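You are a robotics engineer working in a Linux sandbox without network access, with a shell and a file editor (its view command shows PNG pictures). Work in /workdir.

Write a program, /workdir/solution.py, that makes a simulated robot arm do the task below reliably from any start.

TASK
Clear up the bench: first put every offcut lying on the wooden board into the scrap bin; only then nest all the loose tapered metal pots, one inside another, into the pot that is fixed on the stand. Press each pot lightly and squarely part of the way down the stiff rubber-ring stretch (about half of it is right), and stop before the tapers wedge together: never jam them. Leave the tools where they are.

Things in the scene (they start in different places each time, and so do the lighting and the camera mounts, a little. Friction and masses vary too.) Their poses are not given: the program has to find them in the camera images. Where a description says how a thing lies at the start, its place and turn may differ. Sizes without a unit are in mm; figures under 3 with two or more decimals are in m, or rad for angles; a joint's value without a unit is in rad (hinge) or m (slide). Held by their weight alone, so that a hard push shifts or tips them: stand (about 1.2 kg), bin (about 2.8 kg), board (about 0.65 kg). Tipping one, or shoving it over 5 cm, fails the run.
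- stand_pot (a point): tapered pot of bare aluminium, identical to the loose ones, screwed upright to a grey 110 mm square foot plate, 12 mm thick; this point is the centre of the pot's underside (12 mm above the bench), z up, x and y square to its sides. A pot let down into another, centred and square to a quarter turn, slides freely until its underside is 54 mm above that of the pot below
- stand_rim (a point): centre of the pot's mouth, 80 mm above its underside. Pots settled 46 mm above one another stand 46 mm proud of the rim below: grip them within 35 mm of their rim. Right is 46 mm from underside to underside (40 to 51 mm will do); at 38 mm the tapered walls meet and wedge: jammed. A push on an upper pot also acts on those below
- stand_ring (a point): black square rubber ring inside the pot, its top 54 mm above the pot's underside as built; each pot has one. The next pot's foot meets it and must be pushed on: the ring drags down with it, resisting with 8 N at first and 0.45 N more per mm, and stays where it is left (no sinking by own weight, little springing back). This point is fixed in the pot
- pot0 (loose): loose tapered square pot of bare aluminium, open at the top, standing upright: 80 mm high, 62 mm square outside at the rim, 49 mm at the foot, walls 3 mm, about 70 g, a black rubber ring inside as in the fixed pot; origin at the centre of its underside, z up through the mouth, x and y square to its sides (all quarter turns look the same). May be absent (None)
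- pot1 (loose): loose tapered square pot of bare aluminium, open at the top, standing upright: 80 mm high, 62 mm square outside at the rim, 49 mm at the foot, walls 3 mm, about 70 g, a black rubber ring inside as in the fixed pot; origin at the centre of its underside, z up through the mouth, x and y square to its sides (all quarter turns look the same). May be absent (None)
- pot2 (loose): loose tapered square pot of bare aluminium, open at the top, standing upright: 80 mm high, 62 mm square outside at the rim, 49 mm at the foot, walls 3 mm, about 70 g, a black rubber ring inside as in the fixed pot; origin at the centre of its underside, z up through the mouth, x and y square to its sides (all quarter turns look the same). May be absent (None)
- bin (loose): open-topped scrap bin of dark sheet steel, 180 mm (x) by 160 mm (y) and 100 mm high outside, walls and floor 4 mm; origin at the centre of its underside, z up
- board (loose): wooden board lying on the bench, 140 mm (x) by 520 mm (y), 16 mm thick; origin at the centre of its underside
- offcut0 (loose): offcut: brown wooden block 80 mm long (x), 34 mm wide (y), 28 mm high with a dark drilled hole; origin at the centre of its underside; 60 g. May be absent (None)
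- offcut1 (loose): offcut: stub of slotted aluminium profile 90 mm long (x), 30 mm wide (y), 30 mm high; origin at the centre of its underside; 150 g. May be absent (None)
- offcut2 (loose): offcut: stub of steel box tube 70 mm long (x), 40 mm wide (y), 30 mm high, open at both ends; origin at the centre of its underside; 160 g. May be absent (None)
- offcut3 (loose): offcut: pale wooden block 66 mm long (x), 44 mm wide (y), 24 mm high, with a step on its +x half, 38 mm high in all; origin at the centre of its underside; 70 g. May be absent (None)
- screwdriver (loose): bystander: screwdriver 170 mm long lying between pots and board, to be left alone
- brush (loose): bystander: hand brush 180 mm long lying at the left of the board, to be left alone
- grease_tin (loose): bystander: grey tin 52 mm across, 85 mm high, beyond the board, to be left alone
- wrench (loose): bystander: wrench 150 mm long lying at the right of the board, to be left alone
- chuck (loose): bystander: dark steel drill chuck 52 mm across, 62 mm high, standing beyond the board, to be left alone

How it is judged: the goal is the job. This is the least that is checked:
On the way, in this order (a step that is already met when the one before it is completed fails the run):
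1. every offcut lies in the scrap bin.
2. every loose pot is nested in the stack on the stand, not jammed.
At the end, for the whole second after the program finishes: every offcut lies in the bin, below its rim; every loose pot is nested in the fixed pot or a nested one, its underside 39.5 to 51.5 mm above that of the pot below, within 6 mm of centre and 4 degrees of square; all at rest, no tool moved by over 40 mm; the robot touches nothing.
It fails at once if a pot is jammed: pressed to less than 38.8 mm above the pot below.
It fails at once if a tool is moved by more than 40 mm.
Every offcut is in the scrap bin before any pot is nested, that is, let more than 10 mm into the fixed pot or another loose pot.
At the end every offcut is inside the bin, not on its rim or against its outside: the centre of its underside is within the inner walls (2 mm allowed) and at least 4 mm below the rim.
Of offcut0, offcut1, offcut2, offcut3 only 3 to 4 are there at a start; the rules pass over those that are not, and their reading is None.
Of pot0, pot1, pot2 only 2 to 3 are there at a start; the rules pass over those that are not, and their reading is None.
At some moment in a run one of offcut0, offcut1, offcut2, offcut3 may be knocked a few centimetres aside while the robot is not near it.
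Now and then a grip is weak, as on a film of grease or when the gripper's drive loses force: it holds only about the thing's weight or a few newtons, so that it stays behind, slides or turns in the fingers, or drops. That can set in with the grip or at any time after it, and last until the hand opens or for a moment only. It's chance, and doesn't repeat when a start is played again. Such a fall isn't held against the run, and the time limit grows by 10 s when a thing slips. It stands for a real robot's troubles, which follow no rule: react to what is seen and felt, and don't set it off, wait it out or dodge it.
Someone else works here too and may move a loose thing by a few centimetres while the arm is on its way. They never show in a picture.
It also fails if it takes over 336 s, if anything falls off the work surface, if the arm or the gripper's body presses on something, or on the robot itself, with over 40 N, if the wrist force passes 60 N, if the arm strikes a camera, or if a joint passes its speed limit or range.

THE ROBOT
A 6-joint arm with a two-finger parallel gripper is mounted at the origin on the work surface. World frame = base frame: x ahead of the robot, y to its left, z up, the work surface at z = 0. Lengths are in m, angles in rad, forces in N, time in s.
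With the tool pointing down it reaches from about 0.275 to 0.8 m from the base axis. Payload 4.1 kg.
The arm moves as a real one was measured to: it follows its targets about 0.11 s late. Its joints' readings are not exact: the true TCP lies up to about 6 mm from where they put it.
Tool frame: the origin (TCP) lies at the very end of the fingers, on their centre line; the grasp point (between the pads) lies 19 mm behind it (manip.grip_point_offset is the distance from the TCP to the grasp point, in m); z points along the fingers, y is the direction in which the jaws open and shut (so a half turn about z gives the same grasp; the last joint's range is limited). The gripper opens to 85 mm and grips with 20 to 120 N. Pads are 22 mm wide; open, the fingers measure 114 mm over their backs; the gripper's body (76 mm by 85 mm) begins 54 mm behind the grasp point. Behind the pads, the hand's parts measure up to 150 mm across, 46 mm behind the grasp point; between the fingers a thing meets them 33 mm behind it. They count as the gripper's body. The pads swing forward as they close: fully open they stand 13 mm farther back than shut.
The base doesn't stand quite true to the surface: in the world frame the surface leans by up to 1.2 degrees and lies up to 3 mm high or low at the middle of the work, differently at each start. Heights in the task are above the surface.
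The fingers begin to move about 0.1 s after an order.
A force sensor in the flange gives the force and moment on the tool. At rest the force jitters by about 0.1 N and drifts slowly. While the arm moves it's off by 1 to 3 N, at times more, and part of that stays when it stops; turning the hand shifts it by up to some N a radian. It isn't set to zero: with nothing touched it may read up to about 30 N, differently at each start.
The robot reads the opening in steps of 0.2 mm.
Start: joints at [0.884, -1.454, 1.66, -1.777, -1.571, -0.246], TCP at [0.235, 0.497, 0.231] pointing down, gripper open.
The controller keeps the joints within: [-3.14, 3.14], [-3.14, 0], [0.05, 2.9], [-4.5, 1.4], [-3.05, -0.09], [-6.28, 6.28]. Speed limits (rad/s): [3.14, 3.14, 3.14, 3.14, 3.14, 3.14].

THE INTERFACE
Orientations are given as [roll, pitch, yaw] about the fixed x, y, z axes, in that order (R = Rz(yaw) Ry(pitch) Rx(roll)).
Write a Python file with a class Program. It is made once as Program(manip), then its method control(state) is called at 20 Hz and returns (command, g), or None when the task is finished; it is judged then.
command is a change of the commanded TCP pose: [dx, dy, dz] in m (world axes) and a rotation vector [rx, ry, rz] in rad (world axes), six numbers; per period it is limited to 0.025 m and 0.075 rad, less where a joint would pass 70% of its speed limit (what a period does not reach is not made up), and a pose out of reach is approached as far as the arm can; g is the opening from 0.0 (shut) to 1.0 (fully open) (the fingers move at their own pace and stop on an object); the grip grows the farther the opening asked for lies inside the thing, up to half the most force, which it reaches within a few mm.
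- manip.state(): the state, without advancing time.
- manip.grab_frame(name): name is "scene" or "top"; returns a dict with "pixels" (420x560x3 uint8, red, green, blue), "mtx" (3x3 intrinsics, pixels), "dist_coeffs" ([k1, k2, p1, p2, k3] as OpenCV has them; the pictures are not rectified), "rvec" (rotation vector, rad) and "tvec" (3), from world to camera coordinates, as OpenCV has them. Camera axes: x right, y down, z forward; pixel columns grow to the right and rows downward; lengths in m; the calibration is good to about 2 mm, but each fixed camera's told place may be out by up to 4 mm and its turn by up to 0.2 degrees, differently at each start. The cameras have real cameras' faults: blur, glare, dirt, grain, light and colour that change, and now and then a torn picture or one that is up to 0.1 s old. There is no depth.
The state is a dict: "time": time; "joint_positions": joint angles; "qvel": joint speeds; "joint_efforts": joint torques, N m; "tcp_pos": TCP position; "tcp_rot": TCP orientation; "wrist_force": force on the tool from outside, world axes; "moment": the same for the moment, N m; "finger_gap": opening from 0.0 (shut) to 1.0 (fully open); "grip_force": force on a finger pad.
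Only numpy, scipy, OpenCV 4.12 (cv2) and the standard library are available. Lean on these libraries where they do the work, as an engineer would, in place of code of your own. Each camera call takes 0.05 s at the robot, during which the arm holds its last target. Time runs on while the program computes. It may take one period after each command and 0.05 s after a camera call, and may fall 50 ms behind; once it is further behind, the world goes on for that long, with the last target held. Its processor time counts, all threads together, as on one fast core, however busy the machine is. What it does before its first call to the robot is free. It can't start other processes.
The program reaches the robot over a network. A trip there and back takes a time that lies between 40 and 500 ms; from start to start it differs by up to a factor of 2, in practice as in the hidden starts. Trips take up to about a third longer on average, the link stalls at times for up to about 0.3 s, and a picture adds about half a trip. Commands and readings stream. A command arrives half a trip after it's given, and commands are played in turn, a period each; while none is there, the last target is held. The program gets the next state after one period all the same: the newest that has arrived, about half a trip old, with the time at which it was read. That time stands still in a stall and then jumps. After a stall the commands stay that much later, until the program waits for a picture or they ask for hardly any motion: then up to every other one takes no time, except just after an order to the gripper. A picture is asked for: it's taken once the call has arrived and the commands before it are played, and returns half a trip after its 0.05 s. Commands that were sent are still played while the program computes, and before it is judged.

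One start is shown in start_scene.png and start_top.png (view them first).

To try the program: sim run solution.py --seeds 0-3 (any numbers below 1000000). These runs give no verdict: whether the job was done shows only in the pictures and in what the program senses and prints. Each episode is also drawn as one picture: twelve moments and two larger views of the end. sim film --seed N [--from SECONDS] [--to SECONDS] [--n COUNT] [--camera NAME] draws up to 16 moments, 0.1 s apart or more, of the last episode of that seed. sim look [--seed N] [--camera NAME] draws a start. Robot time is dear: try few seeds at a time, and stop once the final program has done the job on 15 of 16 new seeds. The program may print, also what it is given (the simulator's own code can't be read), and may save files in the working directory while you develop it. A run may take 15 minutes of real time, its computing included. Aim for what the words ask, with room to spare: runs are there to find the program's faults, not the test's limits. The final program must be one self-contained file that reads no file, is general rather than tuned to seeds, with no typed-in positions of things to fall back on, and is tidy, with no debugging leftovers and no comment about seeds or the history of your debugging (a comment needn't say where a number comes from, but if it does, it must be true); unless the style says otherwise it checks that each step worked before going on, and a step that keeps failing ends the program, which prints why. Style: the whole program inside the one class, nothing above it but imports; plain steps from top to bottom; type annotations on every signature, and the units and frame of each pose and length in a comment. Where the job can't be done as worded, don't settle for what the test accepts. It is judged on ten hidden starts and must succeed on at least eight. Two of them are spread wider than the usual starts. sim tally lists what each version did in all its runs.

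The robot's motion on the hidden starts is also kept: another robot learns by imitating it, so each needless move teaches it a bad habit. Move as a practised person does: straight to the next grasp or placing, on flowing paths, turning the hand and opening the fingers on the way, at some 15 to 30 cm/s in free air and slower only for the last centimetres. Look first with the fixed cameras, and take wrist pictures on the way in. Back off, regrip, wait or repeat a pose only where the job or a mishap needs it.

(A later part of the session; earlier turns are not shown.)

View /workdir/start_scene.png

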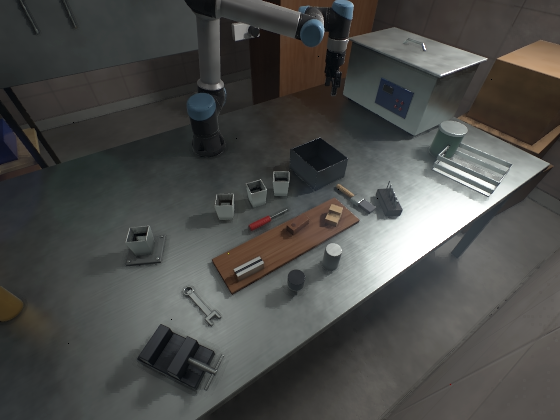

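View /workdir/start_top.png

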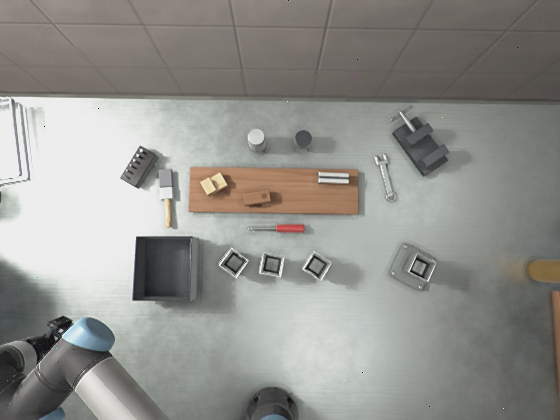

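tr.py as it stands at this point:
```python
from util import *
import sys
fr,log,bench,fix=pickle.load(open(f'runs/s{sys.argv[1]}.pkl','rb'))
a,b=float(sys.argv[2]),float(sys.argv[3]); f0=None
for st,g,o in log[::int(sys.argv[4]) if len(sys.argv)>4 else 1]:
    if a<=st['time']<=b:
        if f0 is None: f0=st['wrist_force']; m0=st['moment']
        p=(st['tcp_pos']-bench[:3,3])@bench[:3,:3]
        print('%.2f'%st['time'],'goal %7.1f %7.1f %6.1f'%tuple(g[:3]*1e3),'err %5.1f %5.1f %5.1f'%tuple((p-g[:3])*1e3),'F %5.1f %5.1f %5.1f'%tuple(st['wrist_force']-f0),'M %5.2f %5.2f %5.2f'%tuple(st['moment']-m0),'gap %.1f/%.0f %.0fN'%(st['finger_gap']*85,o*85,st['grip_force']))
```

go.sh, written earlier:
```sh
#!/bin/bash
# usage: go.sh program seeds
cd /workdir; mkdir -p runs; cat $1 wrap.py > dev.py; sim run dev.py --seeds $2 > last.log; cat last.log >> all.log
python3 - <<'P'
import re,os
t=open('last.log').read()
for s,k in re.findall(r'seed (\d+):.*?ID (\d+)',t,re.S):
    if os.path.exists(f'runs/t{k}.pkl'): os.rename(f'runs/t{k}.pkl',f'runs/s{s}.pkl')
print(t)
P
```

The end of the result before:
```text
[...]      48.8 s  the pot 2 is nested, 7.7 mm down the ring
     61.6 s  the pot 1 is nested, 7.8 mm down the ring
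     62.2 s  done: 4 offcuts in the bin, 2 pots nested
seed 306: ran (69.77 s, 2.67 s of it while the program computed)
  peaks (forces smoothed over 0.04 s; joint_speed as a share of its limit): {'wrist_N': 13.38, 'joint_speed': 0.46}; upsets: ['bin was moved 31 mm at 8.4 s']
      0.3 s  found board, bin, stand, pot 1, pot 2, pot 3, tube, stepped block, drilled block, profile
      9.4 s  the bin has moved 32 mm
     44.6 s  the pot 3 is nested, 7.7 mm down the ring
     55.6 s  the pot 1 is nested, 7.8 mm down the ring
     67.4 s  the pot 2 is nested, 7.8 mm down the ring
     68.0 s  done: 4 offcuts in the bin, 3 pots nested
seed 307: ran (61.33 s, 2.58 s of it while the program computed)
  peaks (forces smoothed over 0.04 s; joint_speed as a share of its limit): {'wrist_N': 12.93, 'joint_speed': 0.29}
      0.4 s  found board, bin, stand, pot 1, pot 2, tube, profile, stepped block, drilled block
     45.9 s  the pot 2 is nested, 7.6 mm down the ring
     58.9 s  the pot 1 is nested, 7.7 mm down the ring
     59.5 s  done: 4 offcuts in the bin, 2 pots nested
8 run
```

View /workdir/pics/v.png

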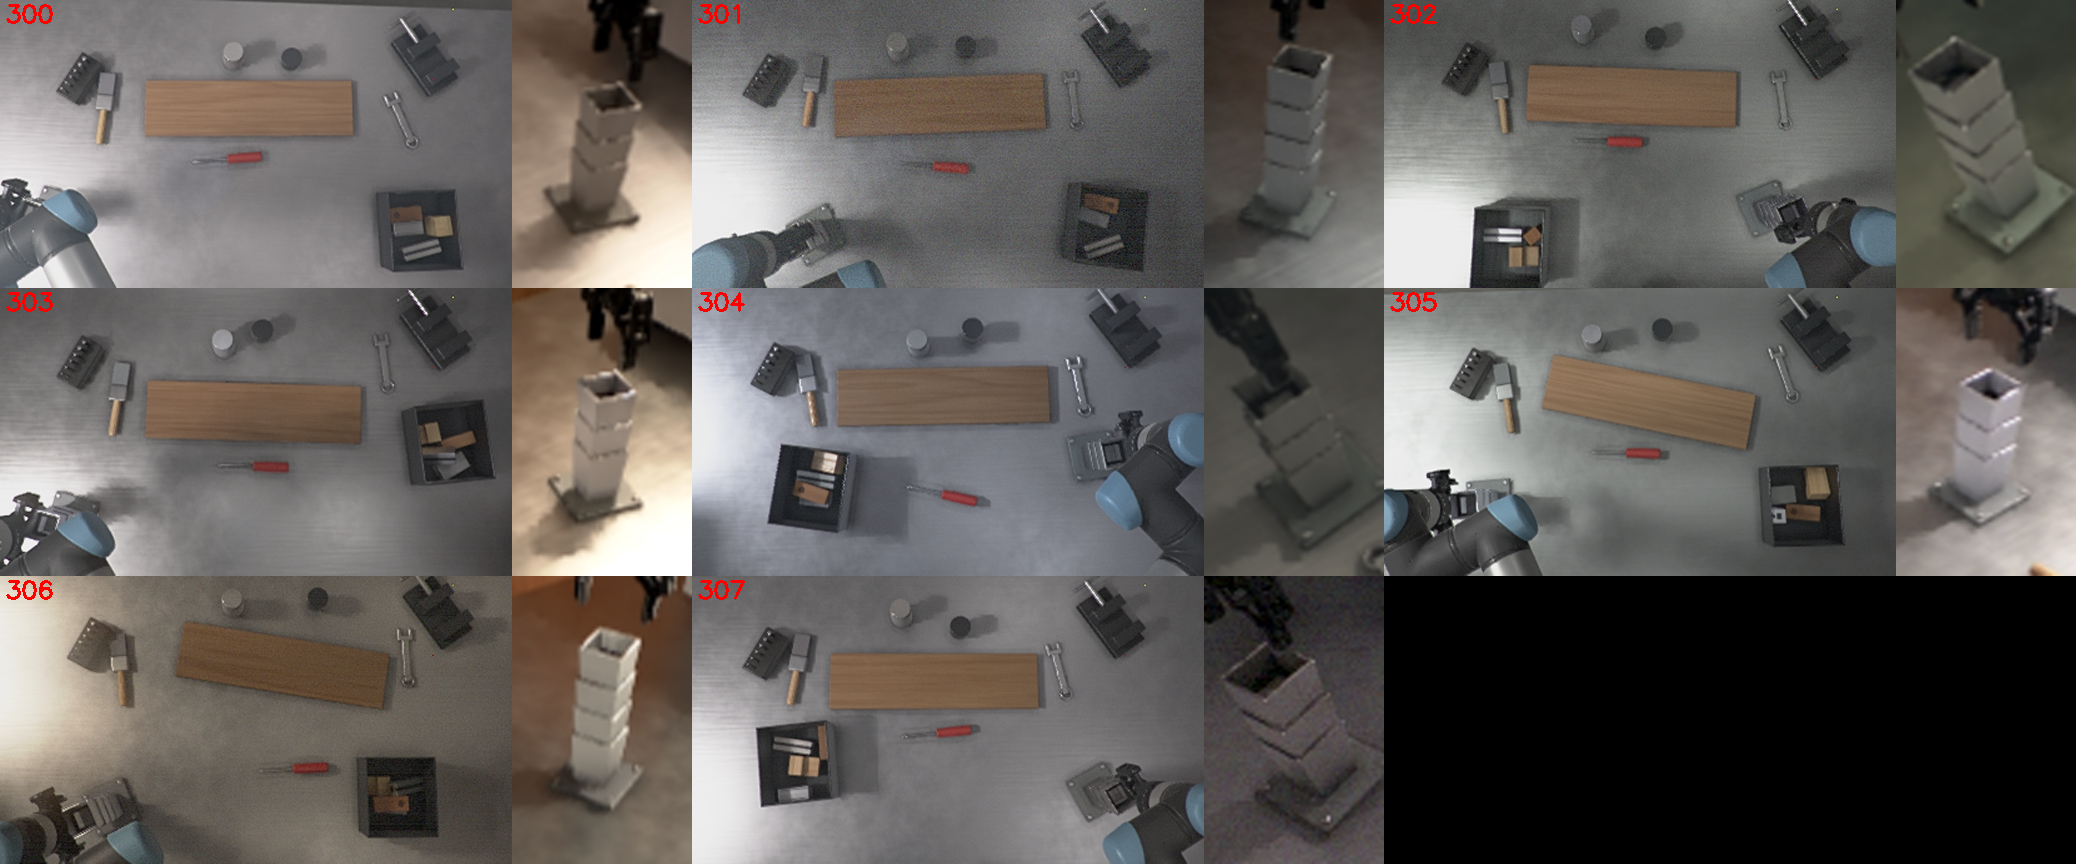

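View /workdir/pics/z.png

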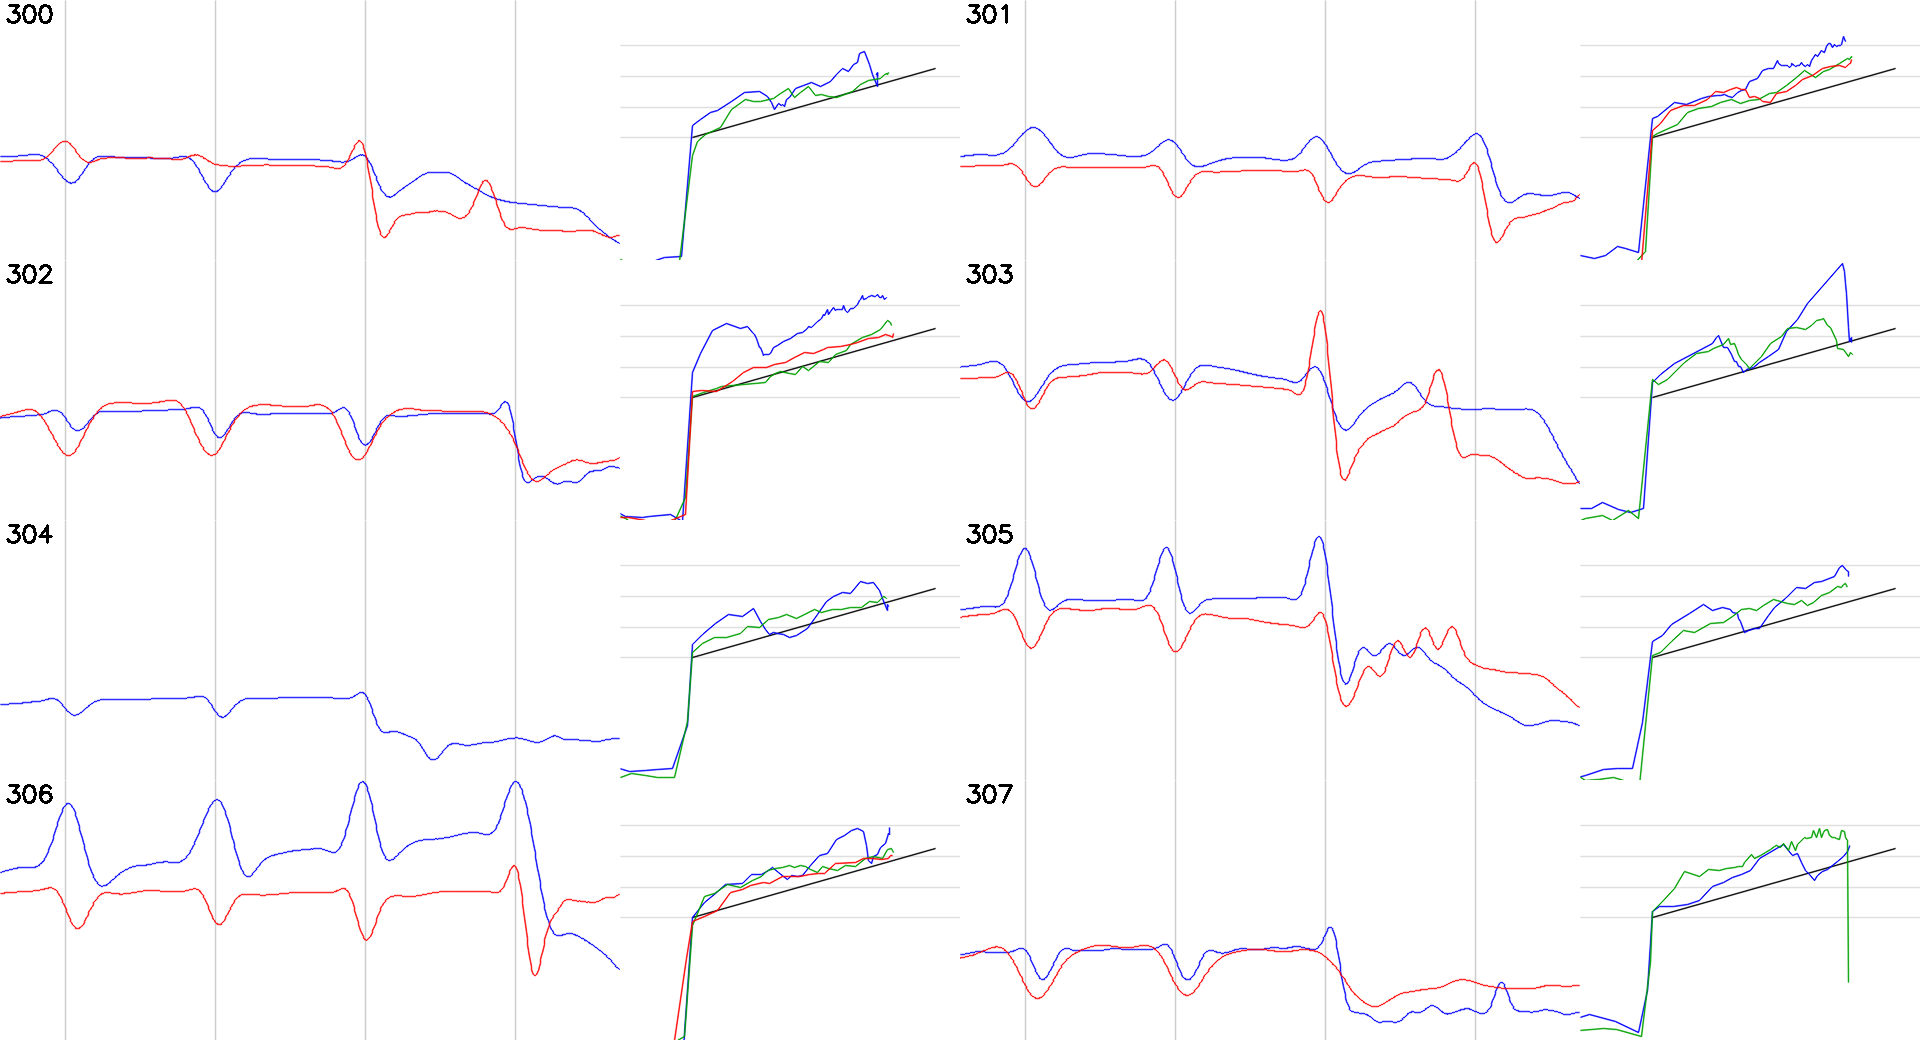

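```bash
cd /workdir && export OMP_NUM_THREADS=1 OPENBLAS_NUM_THREADS=1; sed -n '/seed 303: /,/seed 304: /p' last.log | grep "KF\|press\|track\|rim"; ./go.sh solution.py 308-313 | grep -v "KF\|track\|press\|in the bin$\|ID \|printed\|drawn"; S=$(for s in $(seq 308 313); do [ -f runs/s$s.pkl ] && echo $s; done); python3 ver.py $S >/dev/null; cp pics/z.png pics/v.png; python3 pl.py $S; sim run solution.py --seeds 314-315
```

View /workdir/pics/v.png

View /workdir/pics/z.png

```text
          track drilled block 0.74 [ 0.2  2.   0.  -3.1]
          KF prior [ 0.  0. -2.] seen [ 3.8 -4.6 -2. ] sd [780.2 777.3 649.8] -> [ 0.8 -1.3 -3.6] sd [1.6 1.4 1.2]
     43.2 s  the foot touched the rim: shifting it
          KF prior [ 0.  0. -2.] seen [ 0.8 -1.3 -0.8] sd [1.e+03 1.e+03 8.e-01] -> [ 0. -0. -1.] sd [3.9 2.2 0.7]
          KF prior [ 0. -0. -1.] seen [ 3.8 -4.6 -2. ] sd [780.2 777.3 649.8] -> [ 2.1 -2.3 -1.7] sd [1.4 1.3 0.7]
     44.5 s  the foot touched the rim: shifting it
          KF prior [ 0.  0. -2.] seen [ 2.1 -2.3 -1.1] sd [1.e+03 1.e+03 8.e-01] -> [ 0.  -0.  -1.3] sd [3.9 2.2 0.7]
          KF prior [ 0.  -0.  -1.3] seen [ 3.8 -4.6 -2. ] sd [780.2 777.3 649.8] -> [ 1.9 -2.2 -1.9] sd [1.4 1.3 0.7]
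     45.9 s  the foot touched the rim: shifting it
          KF prior [ 0.  0. -2.] seen [ 1.9 -2.2 -1.1] sd [1.e+03 1.e+03 8.e-01] -> [ 0.  -0.  -1.3] sd [3.9 2.2 0.7]
          KF prior [ 0.  -0.  -1.3] seen [ 3.8 -4.6 -2. ] sd [780.2 777.3 649.8] -> [ 1.9 -2.2 -1.9] sd [1.4 1.3 0.7]
          press 7.8 home by height 9.0 load [-0.02  0.32  5.46 -0.06] yield [-0.9 -0.5  1.6]
          KF prior [ 1.9 -2.2 -1.9] seen [ 3.4 -1.4 -0.7] sd [1. 1. 1.] -> [ 2.8 -1.9 -1.5] sd [0.8 0.8 0.5]
          track stand 0.48 [0. 0. 0. 0.]
          KF prior [ 2.4 -1.3 -1.8] seen [ 3.3 -2.7 -1.8] sd [783.2 780.5 603.6] -> [ 2.4 -1.6 -2.2] sd [1.2 1.1 1. ]
          press 7.6 home by height 10.2 load [-0.94  0.61 11.37  0.06] yield [-0.7  0.1 -1.3]
          KF prior [ 2.4 -1.6 -2.2] seen [ 3.1 -1.7  0.4] sd [1. 1. 1.] -> [ 3.  -1.9 -0.9] sd [0.7 0.7 0.7]
seed 308: ran (54.35 s, 2.4 s of it while the program computed)
  peaks (forces smoothed over 0.04 s; joint_speed as a share of its limit): {'wrist_N': 13.53, 'joint_speed': 0.5}; upsets: ['bin was moved 21 mm at 8.9 s', 'offcut1 knocked at 49.1 s']
      0.3 s  found board, bin, stand, pot 1, pot 2, profile, drilled block, stepped block
      9.8 s  the bin has moved 26 mm
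     31.6 s  the grip was lost
     41.1 s  the pot 1 is nested, 7.8 mm down the ring
     52.0 s  the pot 2 is nested, 8.2 mm down the ring
     52.6 s  done: 3 offcuts in the bin, 2 pots nested
seed 309: ran (57.97 s, 2.62 s of it while the program computed)
  peaks (forces smoothed over 0.04 s; joint_speed as a share of its limit): {'wrist_N': 11.75, 'joint_speed': 0.33}; upsets: ['offcut0 knocked at 38.6 s']
      0.3 s  found board, bin, stand, pot 1, pot 2, tube, profile, drilled block
      6.5 s  the grip was lost
     40.7 s  the pot 2 went only 0.0 mm down the ring: gripping it anew
     43.3 s  the pot 2 is nested, 7.6 mm down the ring
     55.6 s  the pot 1 is nested, 7.7 mm down the ring
     56.2 s  done: 3 offcuts in the bin, 2 pots nested
seed 310: ran (61.79 s, 2.71 s of it while the program computed)
  peaks (forces smoothed over 0.04 s; joint_speed as a share of its limit): {'wrist_N': 10.55, 'joint_speed': 0.37}
      0.5 s  found board, bin, stand, pot 1, pot 2, tube, profile, stepped block, drilled block
     46.9 s  the pot 2 is nested, 6.8 mm down the ring
     59.3 s  the pot 1 is nested, 7.6 mm down the ring
     59.9 s  done: 4 offcuts in the bin, 2 pots nested
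seed 311: ran (72.09 s, 2.77 s of it while the program computed)
  peaks (forces smoothed over 0.04 s; joint_speed as a share of its limit): {'wrist_N': 14.43, 'joint_speed': 0.43}; upsets: ['offcut1 knocked at 35.1 s']
      0.4 s  found board, bin, stand, pot 1, pot 2, pot 3, tube, profile, stepped block, drilled block
     48.5 s  the pot 3 is nested, 7.7 mm down the ring
     58.4 s  the pot 1 is nested, 7.9 mm down the ring
     69.7 s  the pot 2 is nested, 7.8 mm down the ring
     70.3 s  done: 4 offcuts in the bin, 3 pots nested
seed 312: ran (66.83 s, 2.65 s of it while the program computed)
  peaks (forces smoothed over 0.04 s; joint_speed as a share of its limit): {'wrist_N': 12.82, 'joint_speed': 0.51}; upsets: ['bin was moved 31 mm at 9.3 s', 'offcut1 knocked at 20.7 s']
      0.4 s  found board, bin, stand, pot 1, pot 2, tube, profile, stepped block, drilled block
     10.0 s  the bin has moved 32 mm
     22.6 s  the profile has moved 39 mm
     52.5 s  the pot 2 is nested, 7.8 mm down the ring
     64.2 s  the pot 1 is nested, 7.8 mm down the ring
     64.8 s  done: 4 offcuts in the bin, 2 pots nested
seed 313: ran (63.61 s, 2.83 s of it while the program computed)
  peaks (forces smoothed over 0.04 s; joint_speed as a share of its limit): {'wrist_N': 13.37, 'joint_speed': 0.45}; upsets: ['bin was moved 16 mm at 2.5 s', 'offcut3 knocked at 52.9 s']
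      0.4 s  found board, bin, stand, pot 1, pot 2, tube, profile, stepped block, drilled block
      8.9 s  the bin has moved 15 mm
     23.4 s  the grip was lost
     50.2 s  the pot 2 is nested, 7.7 mm down the ring
     61.1 s  the pot 1 is nested, 7.8 mm down the ring
     61.7 s  done: 4 offcuts in the bin, 2 pots nested
6 run

309 loss at 6.5 [ 0  0  0  0 11 46 60 60 60 60 20  5  4  3  3  0]
313 loss at 23.4 [ 0  0  0  0 48 61 61 61 61 27  5  4  3  3  2  0]
seed 314: ran (49.65 s, 2.23 s of it while the program computed)
  peaks (forces smoothed over 0.04 s; joint_speed as a share of its limit): {'wrist_N': 12.99, 'joint_speed': 0.47}; upsets: ['bin was moved 18 mm at 8.5 s', 'offcut2 knocked at 36.4 s']
  printed:
      0.3 s  found board, bin, stand, pot 1, pot 2, tube, stepped block, drilled block
      9.3 s  the bin has moved 18 mm
     10.6 s  the stepped block is in the bin
     17.7 s  the tube is in the bin
     25.8 s  the drilled block is in the bin
     36.6 s  the pot 1 is nested, 7.7 mm down the ring
     47.6 s  the pot 2 is nested, 7.7 mm down the ring
     48.2 s  done: 3 offcuts in the bin, 2 pots nested
seed 315: ran (52.67 s, 2.29 s of it while the program computed)
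  peaks (forces smoothed over 0.04 s; joint_speed as a share of its limit): {'wrist_N': 10.74, 'joint_speed': 0.39}
  printed:
      0.4 s  found board, bin, stand, pot 1, pot 2, stepped block, profile, drilled block
      9.7 s  the profile is in the bin
     17.4 s  the stepped block is in the bin
     27.6 s  the drilled block is in the bin
     38.8 s  the pot 1 is nested, 7.9 mm down the ring
     50.6 s  the pot 2 is nested, 7.7 mm down the ring
     51.2 s  done: 3 offcuts in the bin, 2 pots nested
seed 314 drawn, picture: /workdir/pics/film_102_314.png
seed 315 drawn, picture: /workdir/pics/film_102_315.png
2 run
```

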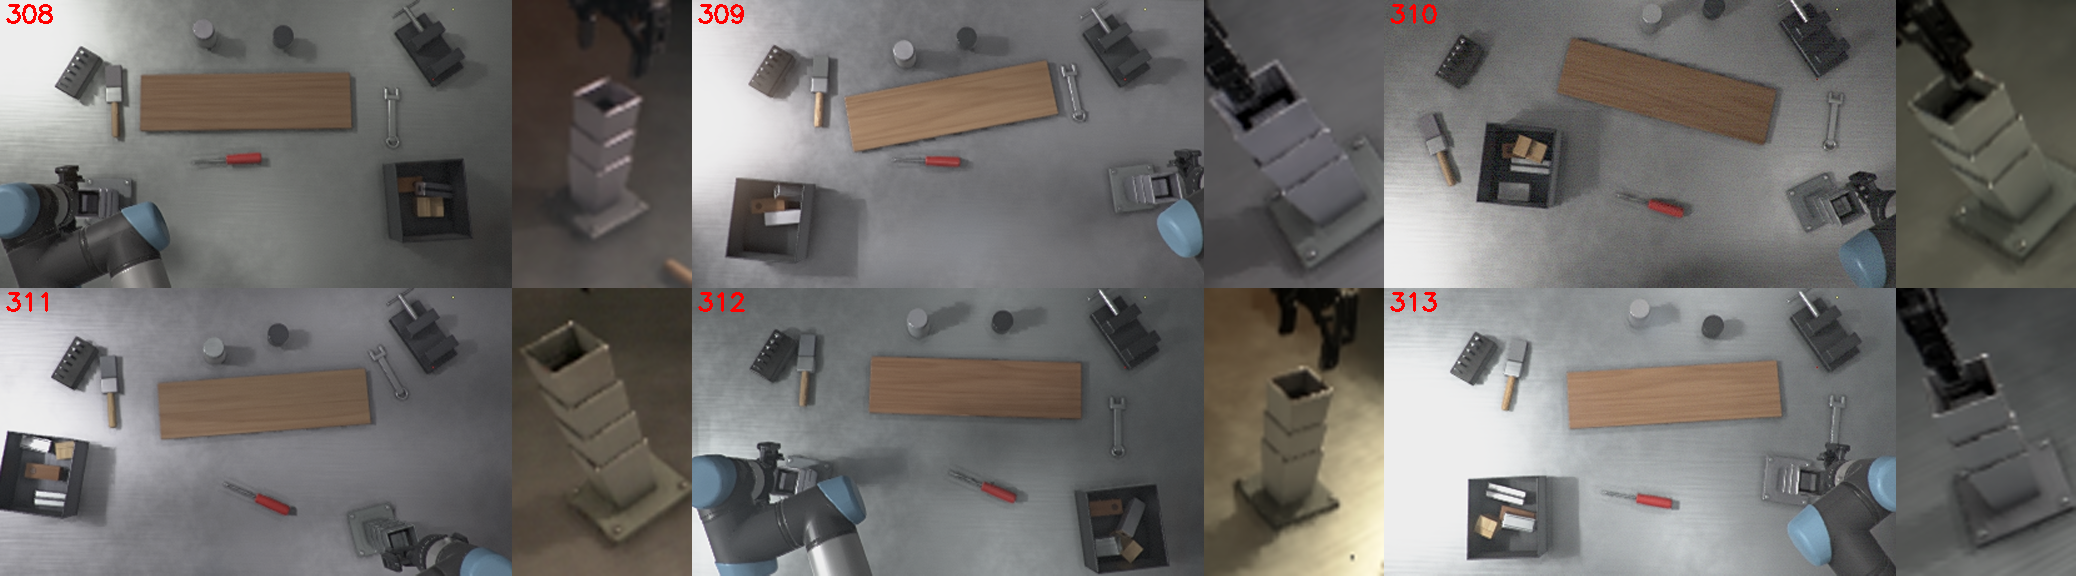

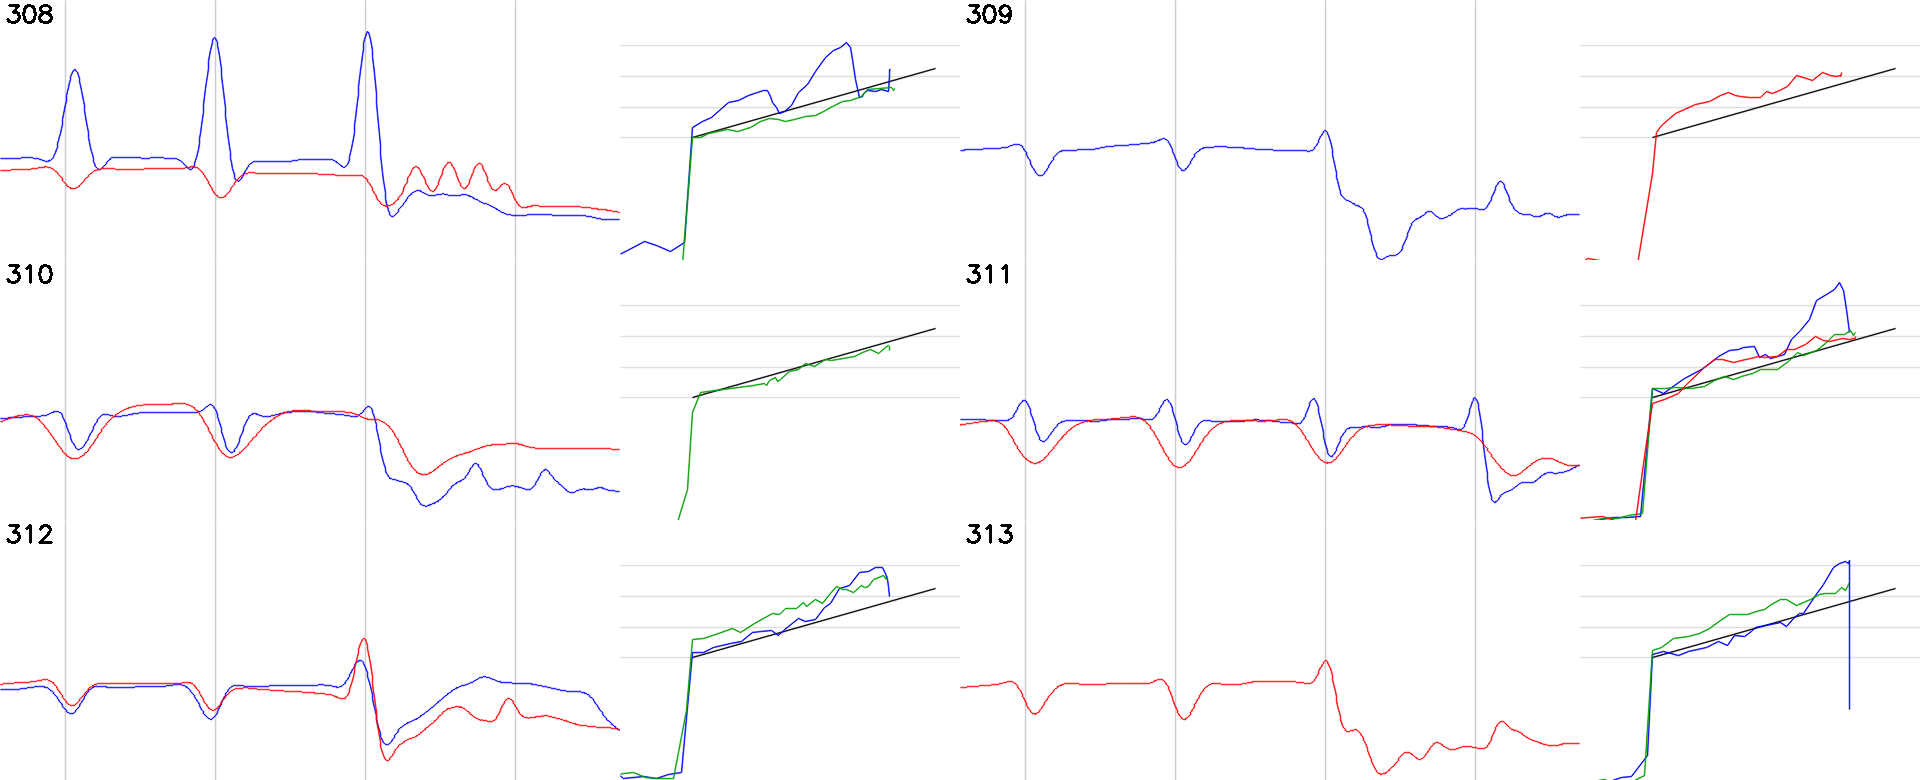

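View /workdir/pics/film_102_314.png

View /workdir/pics/film_102_315.png

```bash
cd /workdir && md5sum solution.py; sim tally | tail -9; sed -n '/seed 309: /,/seed 311: /p' last.log | grep "press"; export OMP_NUM_THREADS=1; python3 tr.py 309 38.5 41 4; grep -nE "seed|debug|DBG|open\(" solution.py; grep -n "print(" solution.py
```

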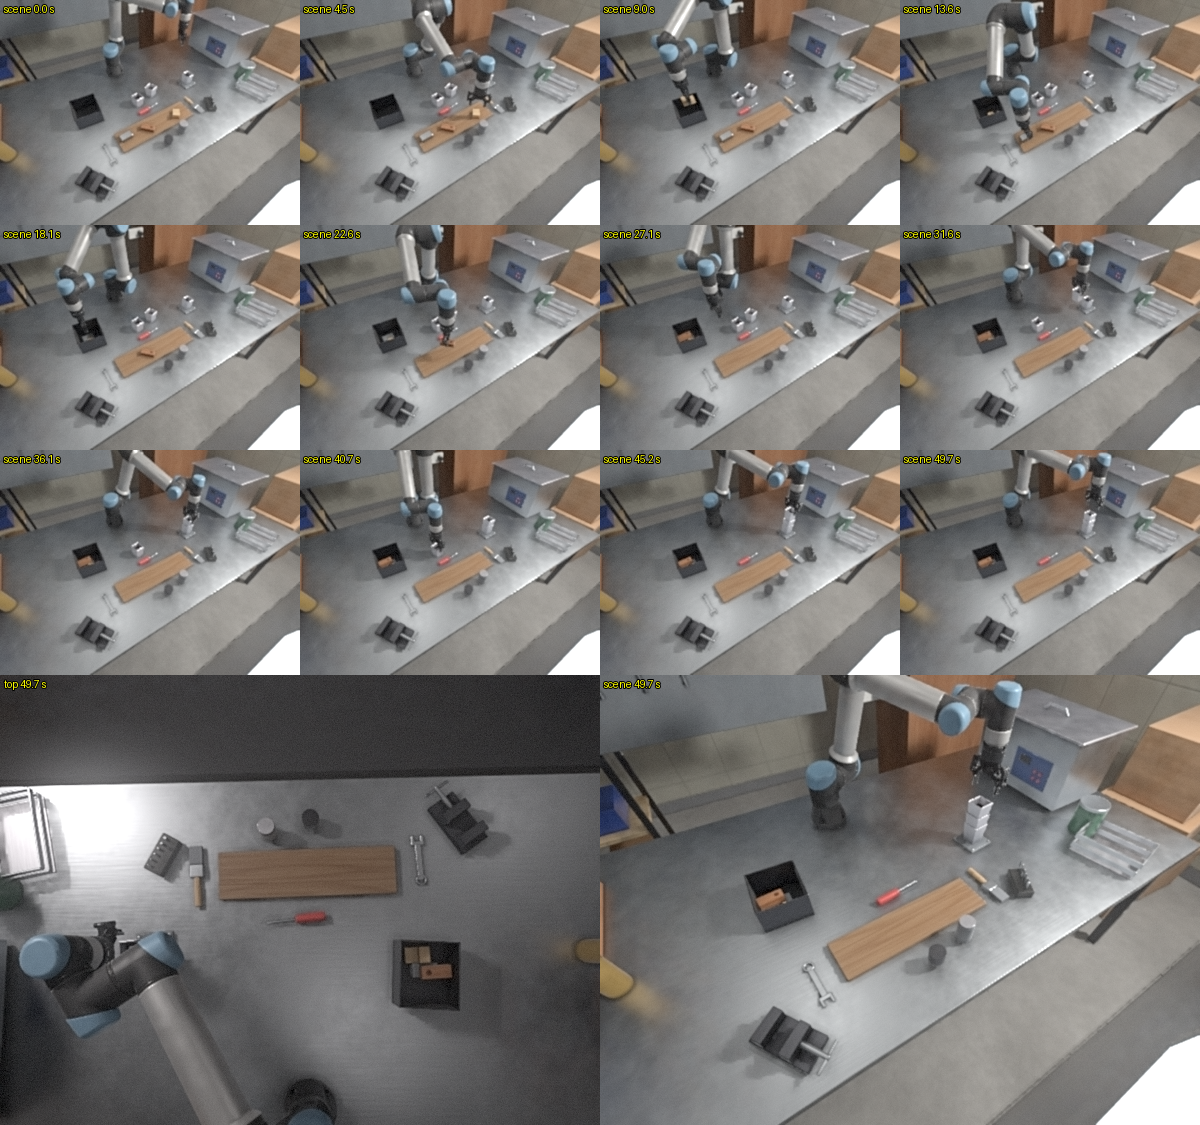

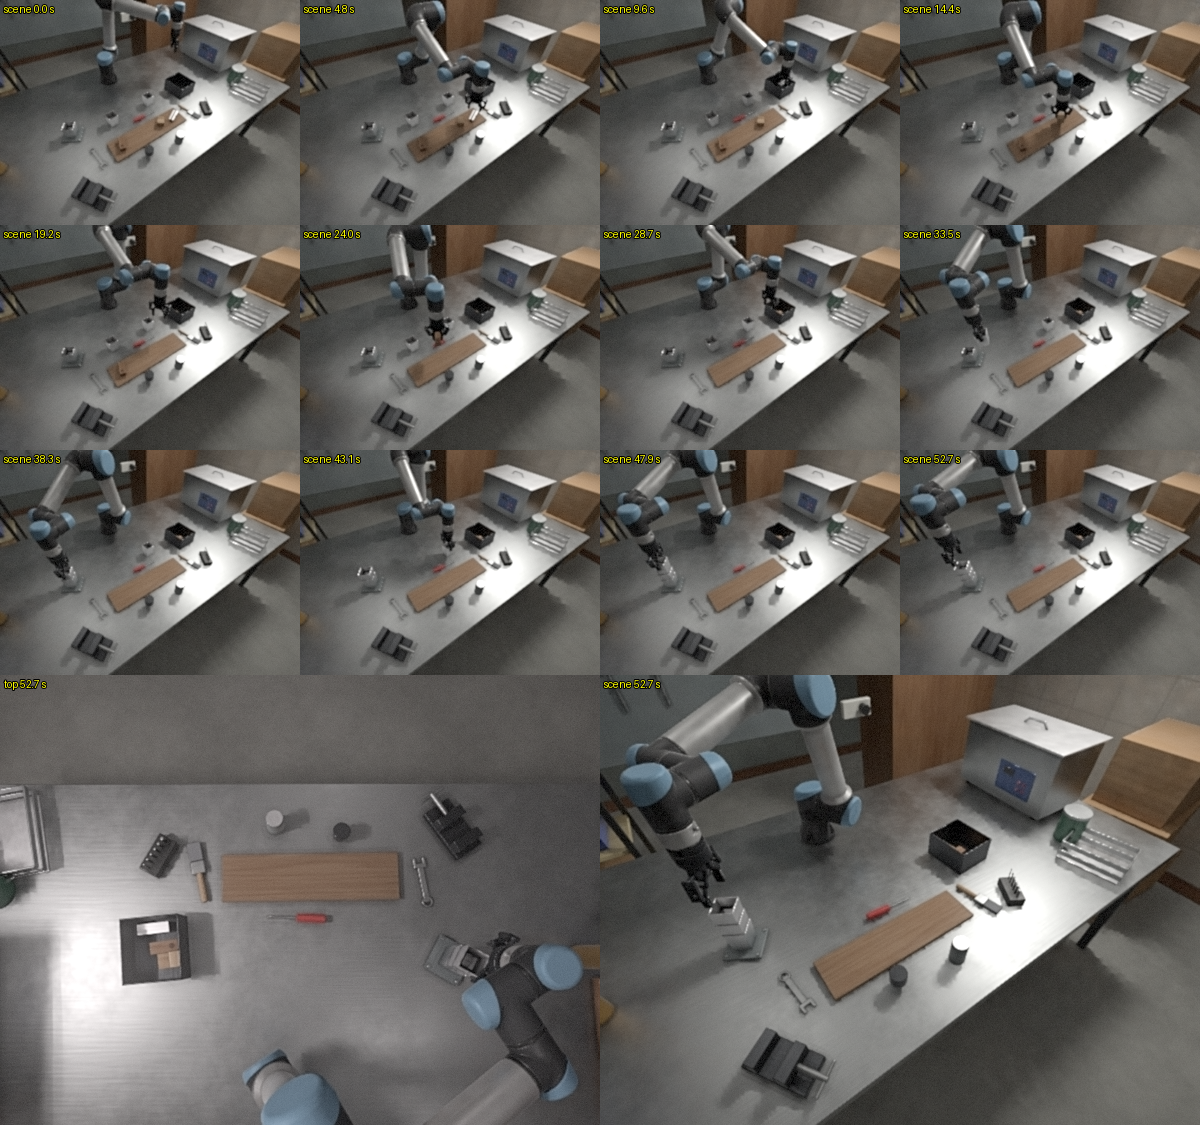

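```text
a9fa084e3ef436d4c548098a74b997af  solution.py
version 8, dev.py: 1 runs, on seeds 15; peak wrist force 13 N, highest fall 105 mm
version 9, dev.py: 3 runs, on seeds 21-23; peak wrist force 45 N, highest fall 84 mm
version 10, dev.py: 3 runs, on seeds 21-23; peak wrist force 74 N, highest fall 79 mm
version 11, dev.py: 14 runs, on seeds 100-113; peak wrist force 63 N, highest fall 55 mm
version 12, solution.py: 2 runs, on seeds 114-115; peak wrist force 13 N, highest fall 42 mm
version 13, dev.py: 2 runs, on seeds 110-111; peak wrist force 13 N, highest fall 41 mm
version 14, dev.py: 14 runs, on seeds 200-213; peak wrist force 19 N, highest fall 42 mm
version 15, dev.py: 14 runs, on seeds 300-313; peak wrist force 17 N, highest fall 42 mm
version 16, solution.py as it stands: 2 runs, on seeds 314-315; peak wrist force 13 N, highest fall 64 mm
          press 0.0 short by height 11.3 load [ 1.18  0.67  0.51 -0.04] yield [ 1.1  0.1 -0.1]
          press 7.6 home by height 7.5 load [-1.01  1.72 11.    0.09] yield [-0.7  0.5 -0.5]
          press 7.7 home by height 9.0 load [ 0.04  0.26 12.24 -0.19] yield [-0.8 -0.  -0.1]
          press 6.8 home by height 11.0 load [ 0.07  0.11 11.42  0.09] yield [ 0.   0.2 -0.4]
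          press 7.6 home by height 7.0 load [ 0.22  1.05 11.07 -0.  ] yield [-0.3  0.1  0. ]
38.63 goal   456.0  -491.8  144.5 err  -0.0   0.0   5.6 F   0.0   0.0   0.0 M  0.00  0.00  0.00 gap 59.7/4 65N
38.83 goal   456.0  -491.8  139.8 err  -0.0   0.1   6.5 F  -0.0  -0.2   0.4 M  0.00 -0.01  0.01 gap 59.7/4 65N
39.02 goal   456.0  -491.8  135.0 err  -0.0   0.1   6.5 F   0.2  -0.4  -0.3 M  0.00  0.00  0.02 gap 59.7/4 65N
39.23 goal   456.0  -491.8  133.3 err  -0.0   0.1   3.5 F   1.1  -0.3   0.2 M  0.02 -0.19 -0.01 gap 59.7/4 66N
39.43 goal   456.1  -491.8  130.9 err  -0.1   0.1   3.2 F   1.0  -0.2   0.4 M  0.07 -0.42 -0.02 gap 59.7/4 65N
39.63 goal   456.4  -491.8  128.5 err  -0.1   0.1   3.2 F   1.6  -0.2   0.2 M  0.10 -0.52 -0.03 gap 59.7/4 65N
39.83 goal   456.6  -491.8  126.1 err  -0.2   0.1   3.2 F   1.6  -0.3   0.8 M  0.08 -0.46 -0.02 gap 59.7/4 66N
40.03 goal   456.8  -491.8  123.7 err  -0.1   0.1   3.2 F   0.8  -0.3   0.7 M  0.08 -0.37 -0.03 gap 59.7/4 66N
40.08 goal   456.9  -491.8  121.9 err  -0.3   0.1   4.4 F   0.6  -0.3   0.6 M  0.11 -0.33 -0.02 gap 59.7/4 66N
40.43 goal   457.1  -491.7  121.9 err  -0.2   0.1   1.3 F   1.3   0.5   0.2 M  0.26 -0.28 -0.03 gap 59.7/4 65N
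40.63 goal   457.1  -491.7  121.9 err  -0.0   0.1  -0.1 F   0.5  -0.1   0.2 M  0.28 -0.17 -0.02 gap 59.7/7 65N
40.83 goal   457.1  -491.7  115.8 err  -0.0   0.0   6.0 F  -0.3  -0.8   0.5 M  0.00  0.00  0.01 gap 77.0/7 0N
76:            print(f"Stopped: {reason}")
80:        print(f"{self.state['time']:5.1f} s  {text}")
```

```bash
cd /workdir && python3 -c "
import cv2,numpy as np
cv2.imwrite('pics/z.png',np.vstack([cv2.imread(f'pics/film_70_{s}.png')[675:] for s in (114,115)]))"
```

View /workdir/pics/z.png

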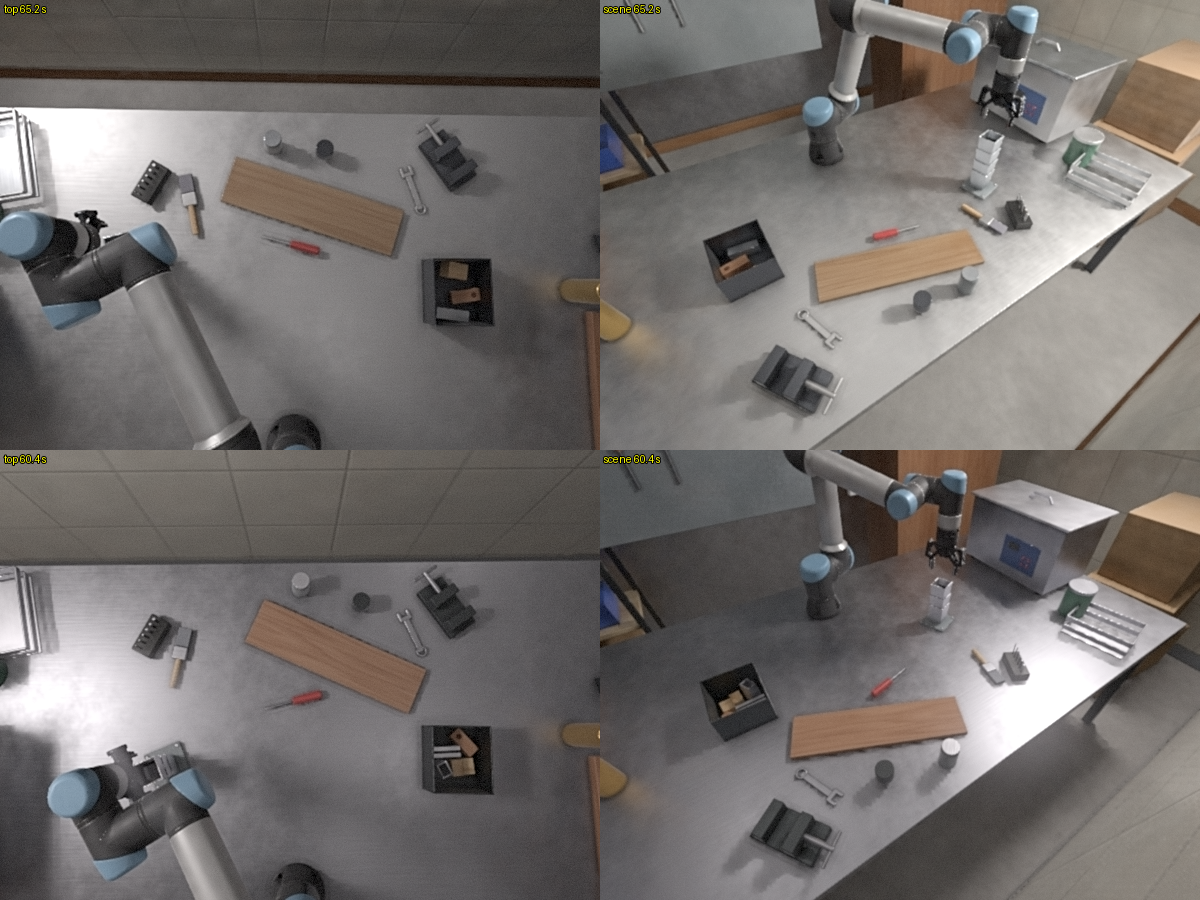

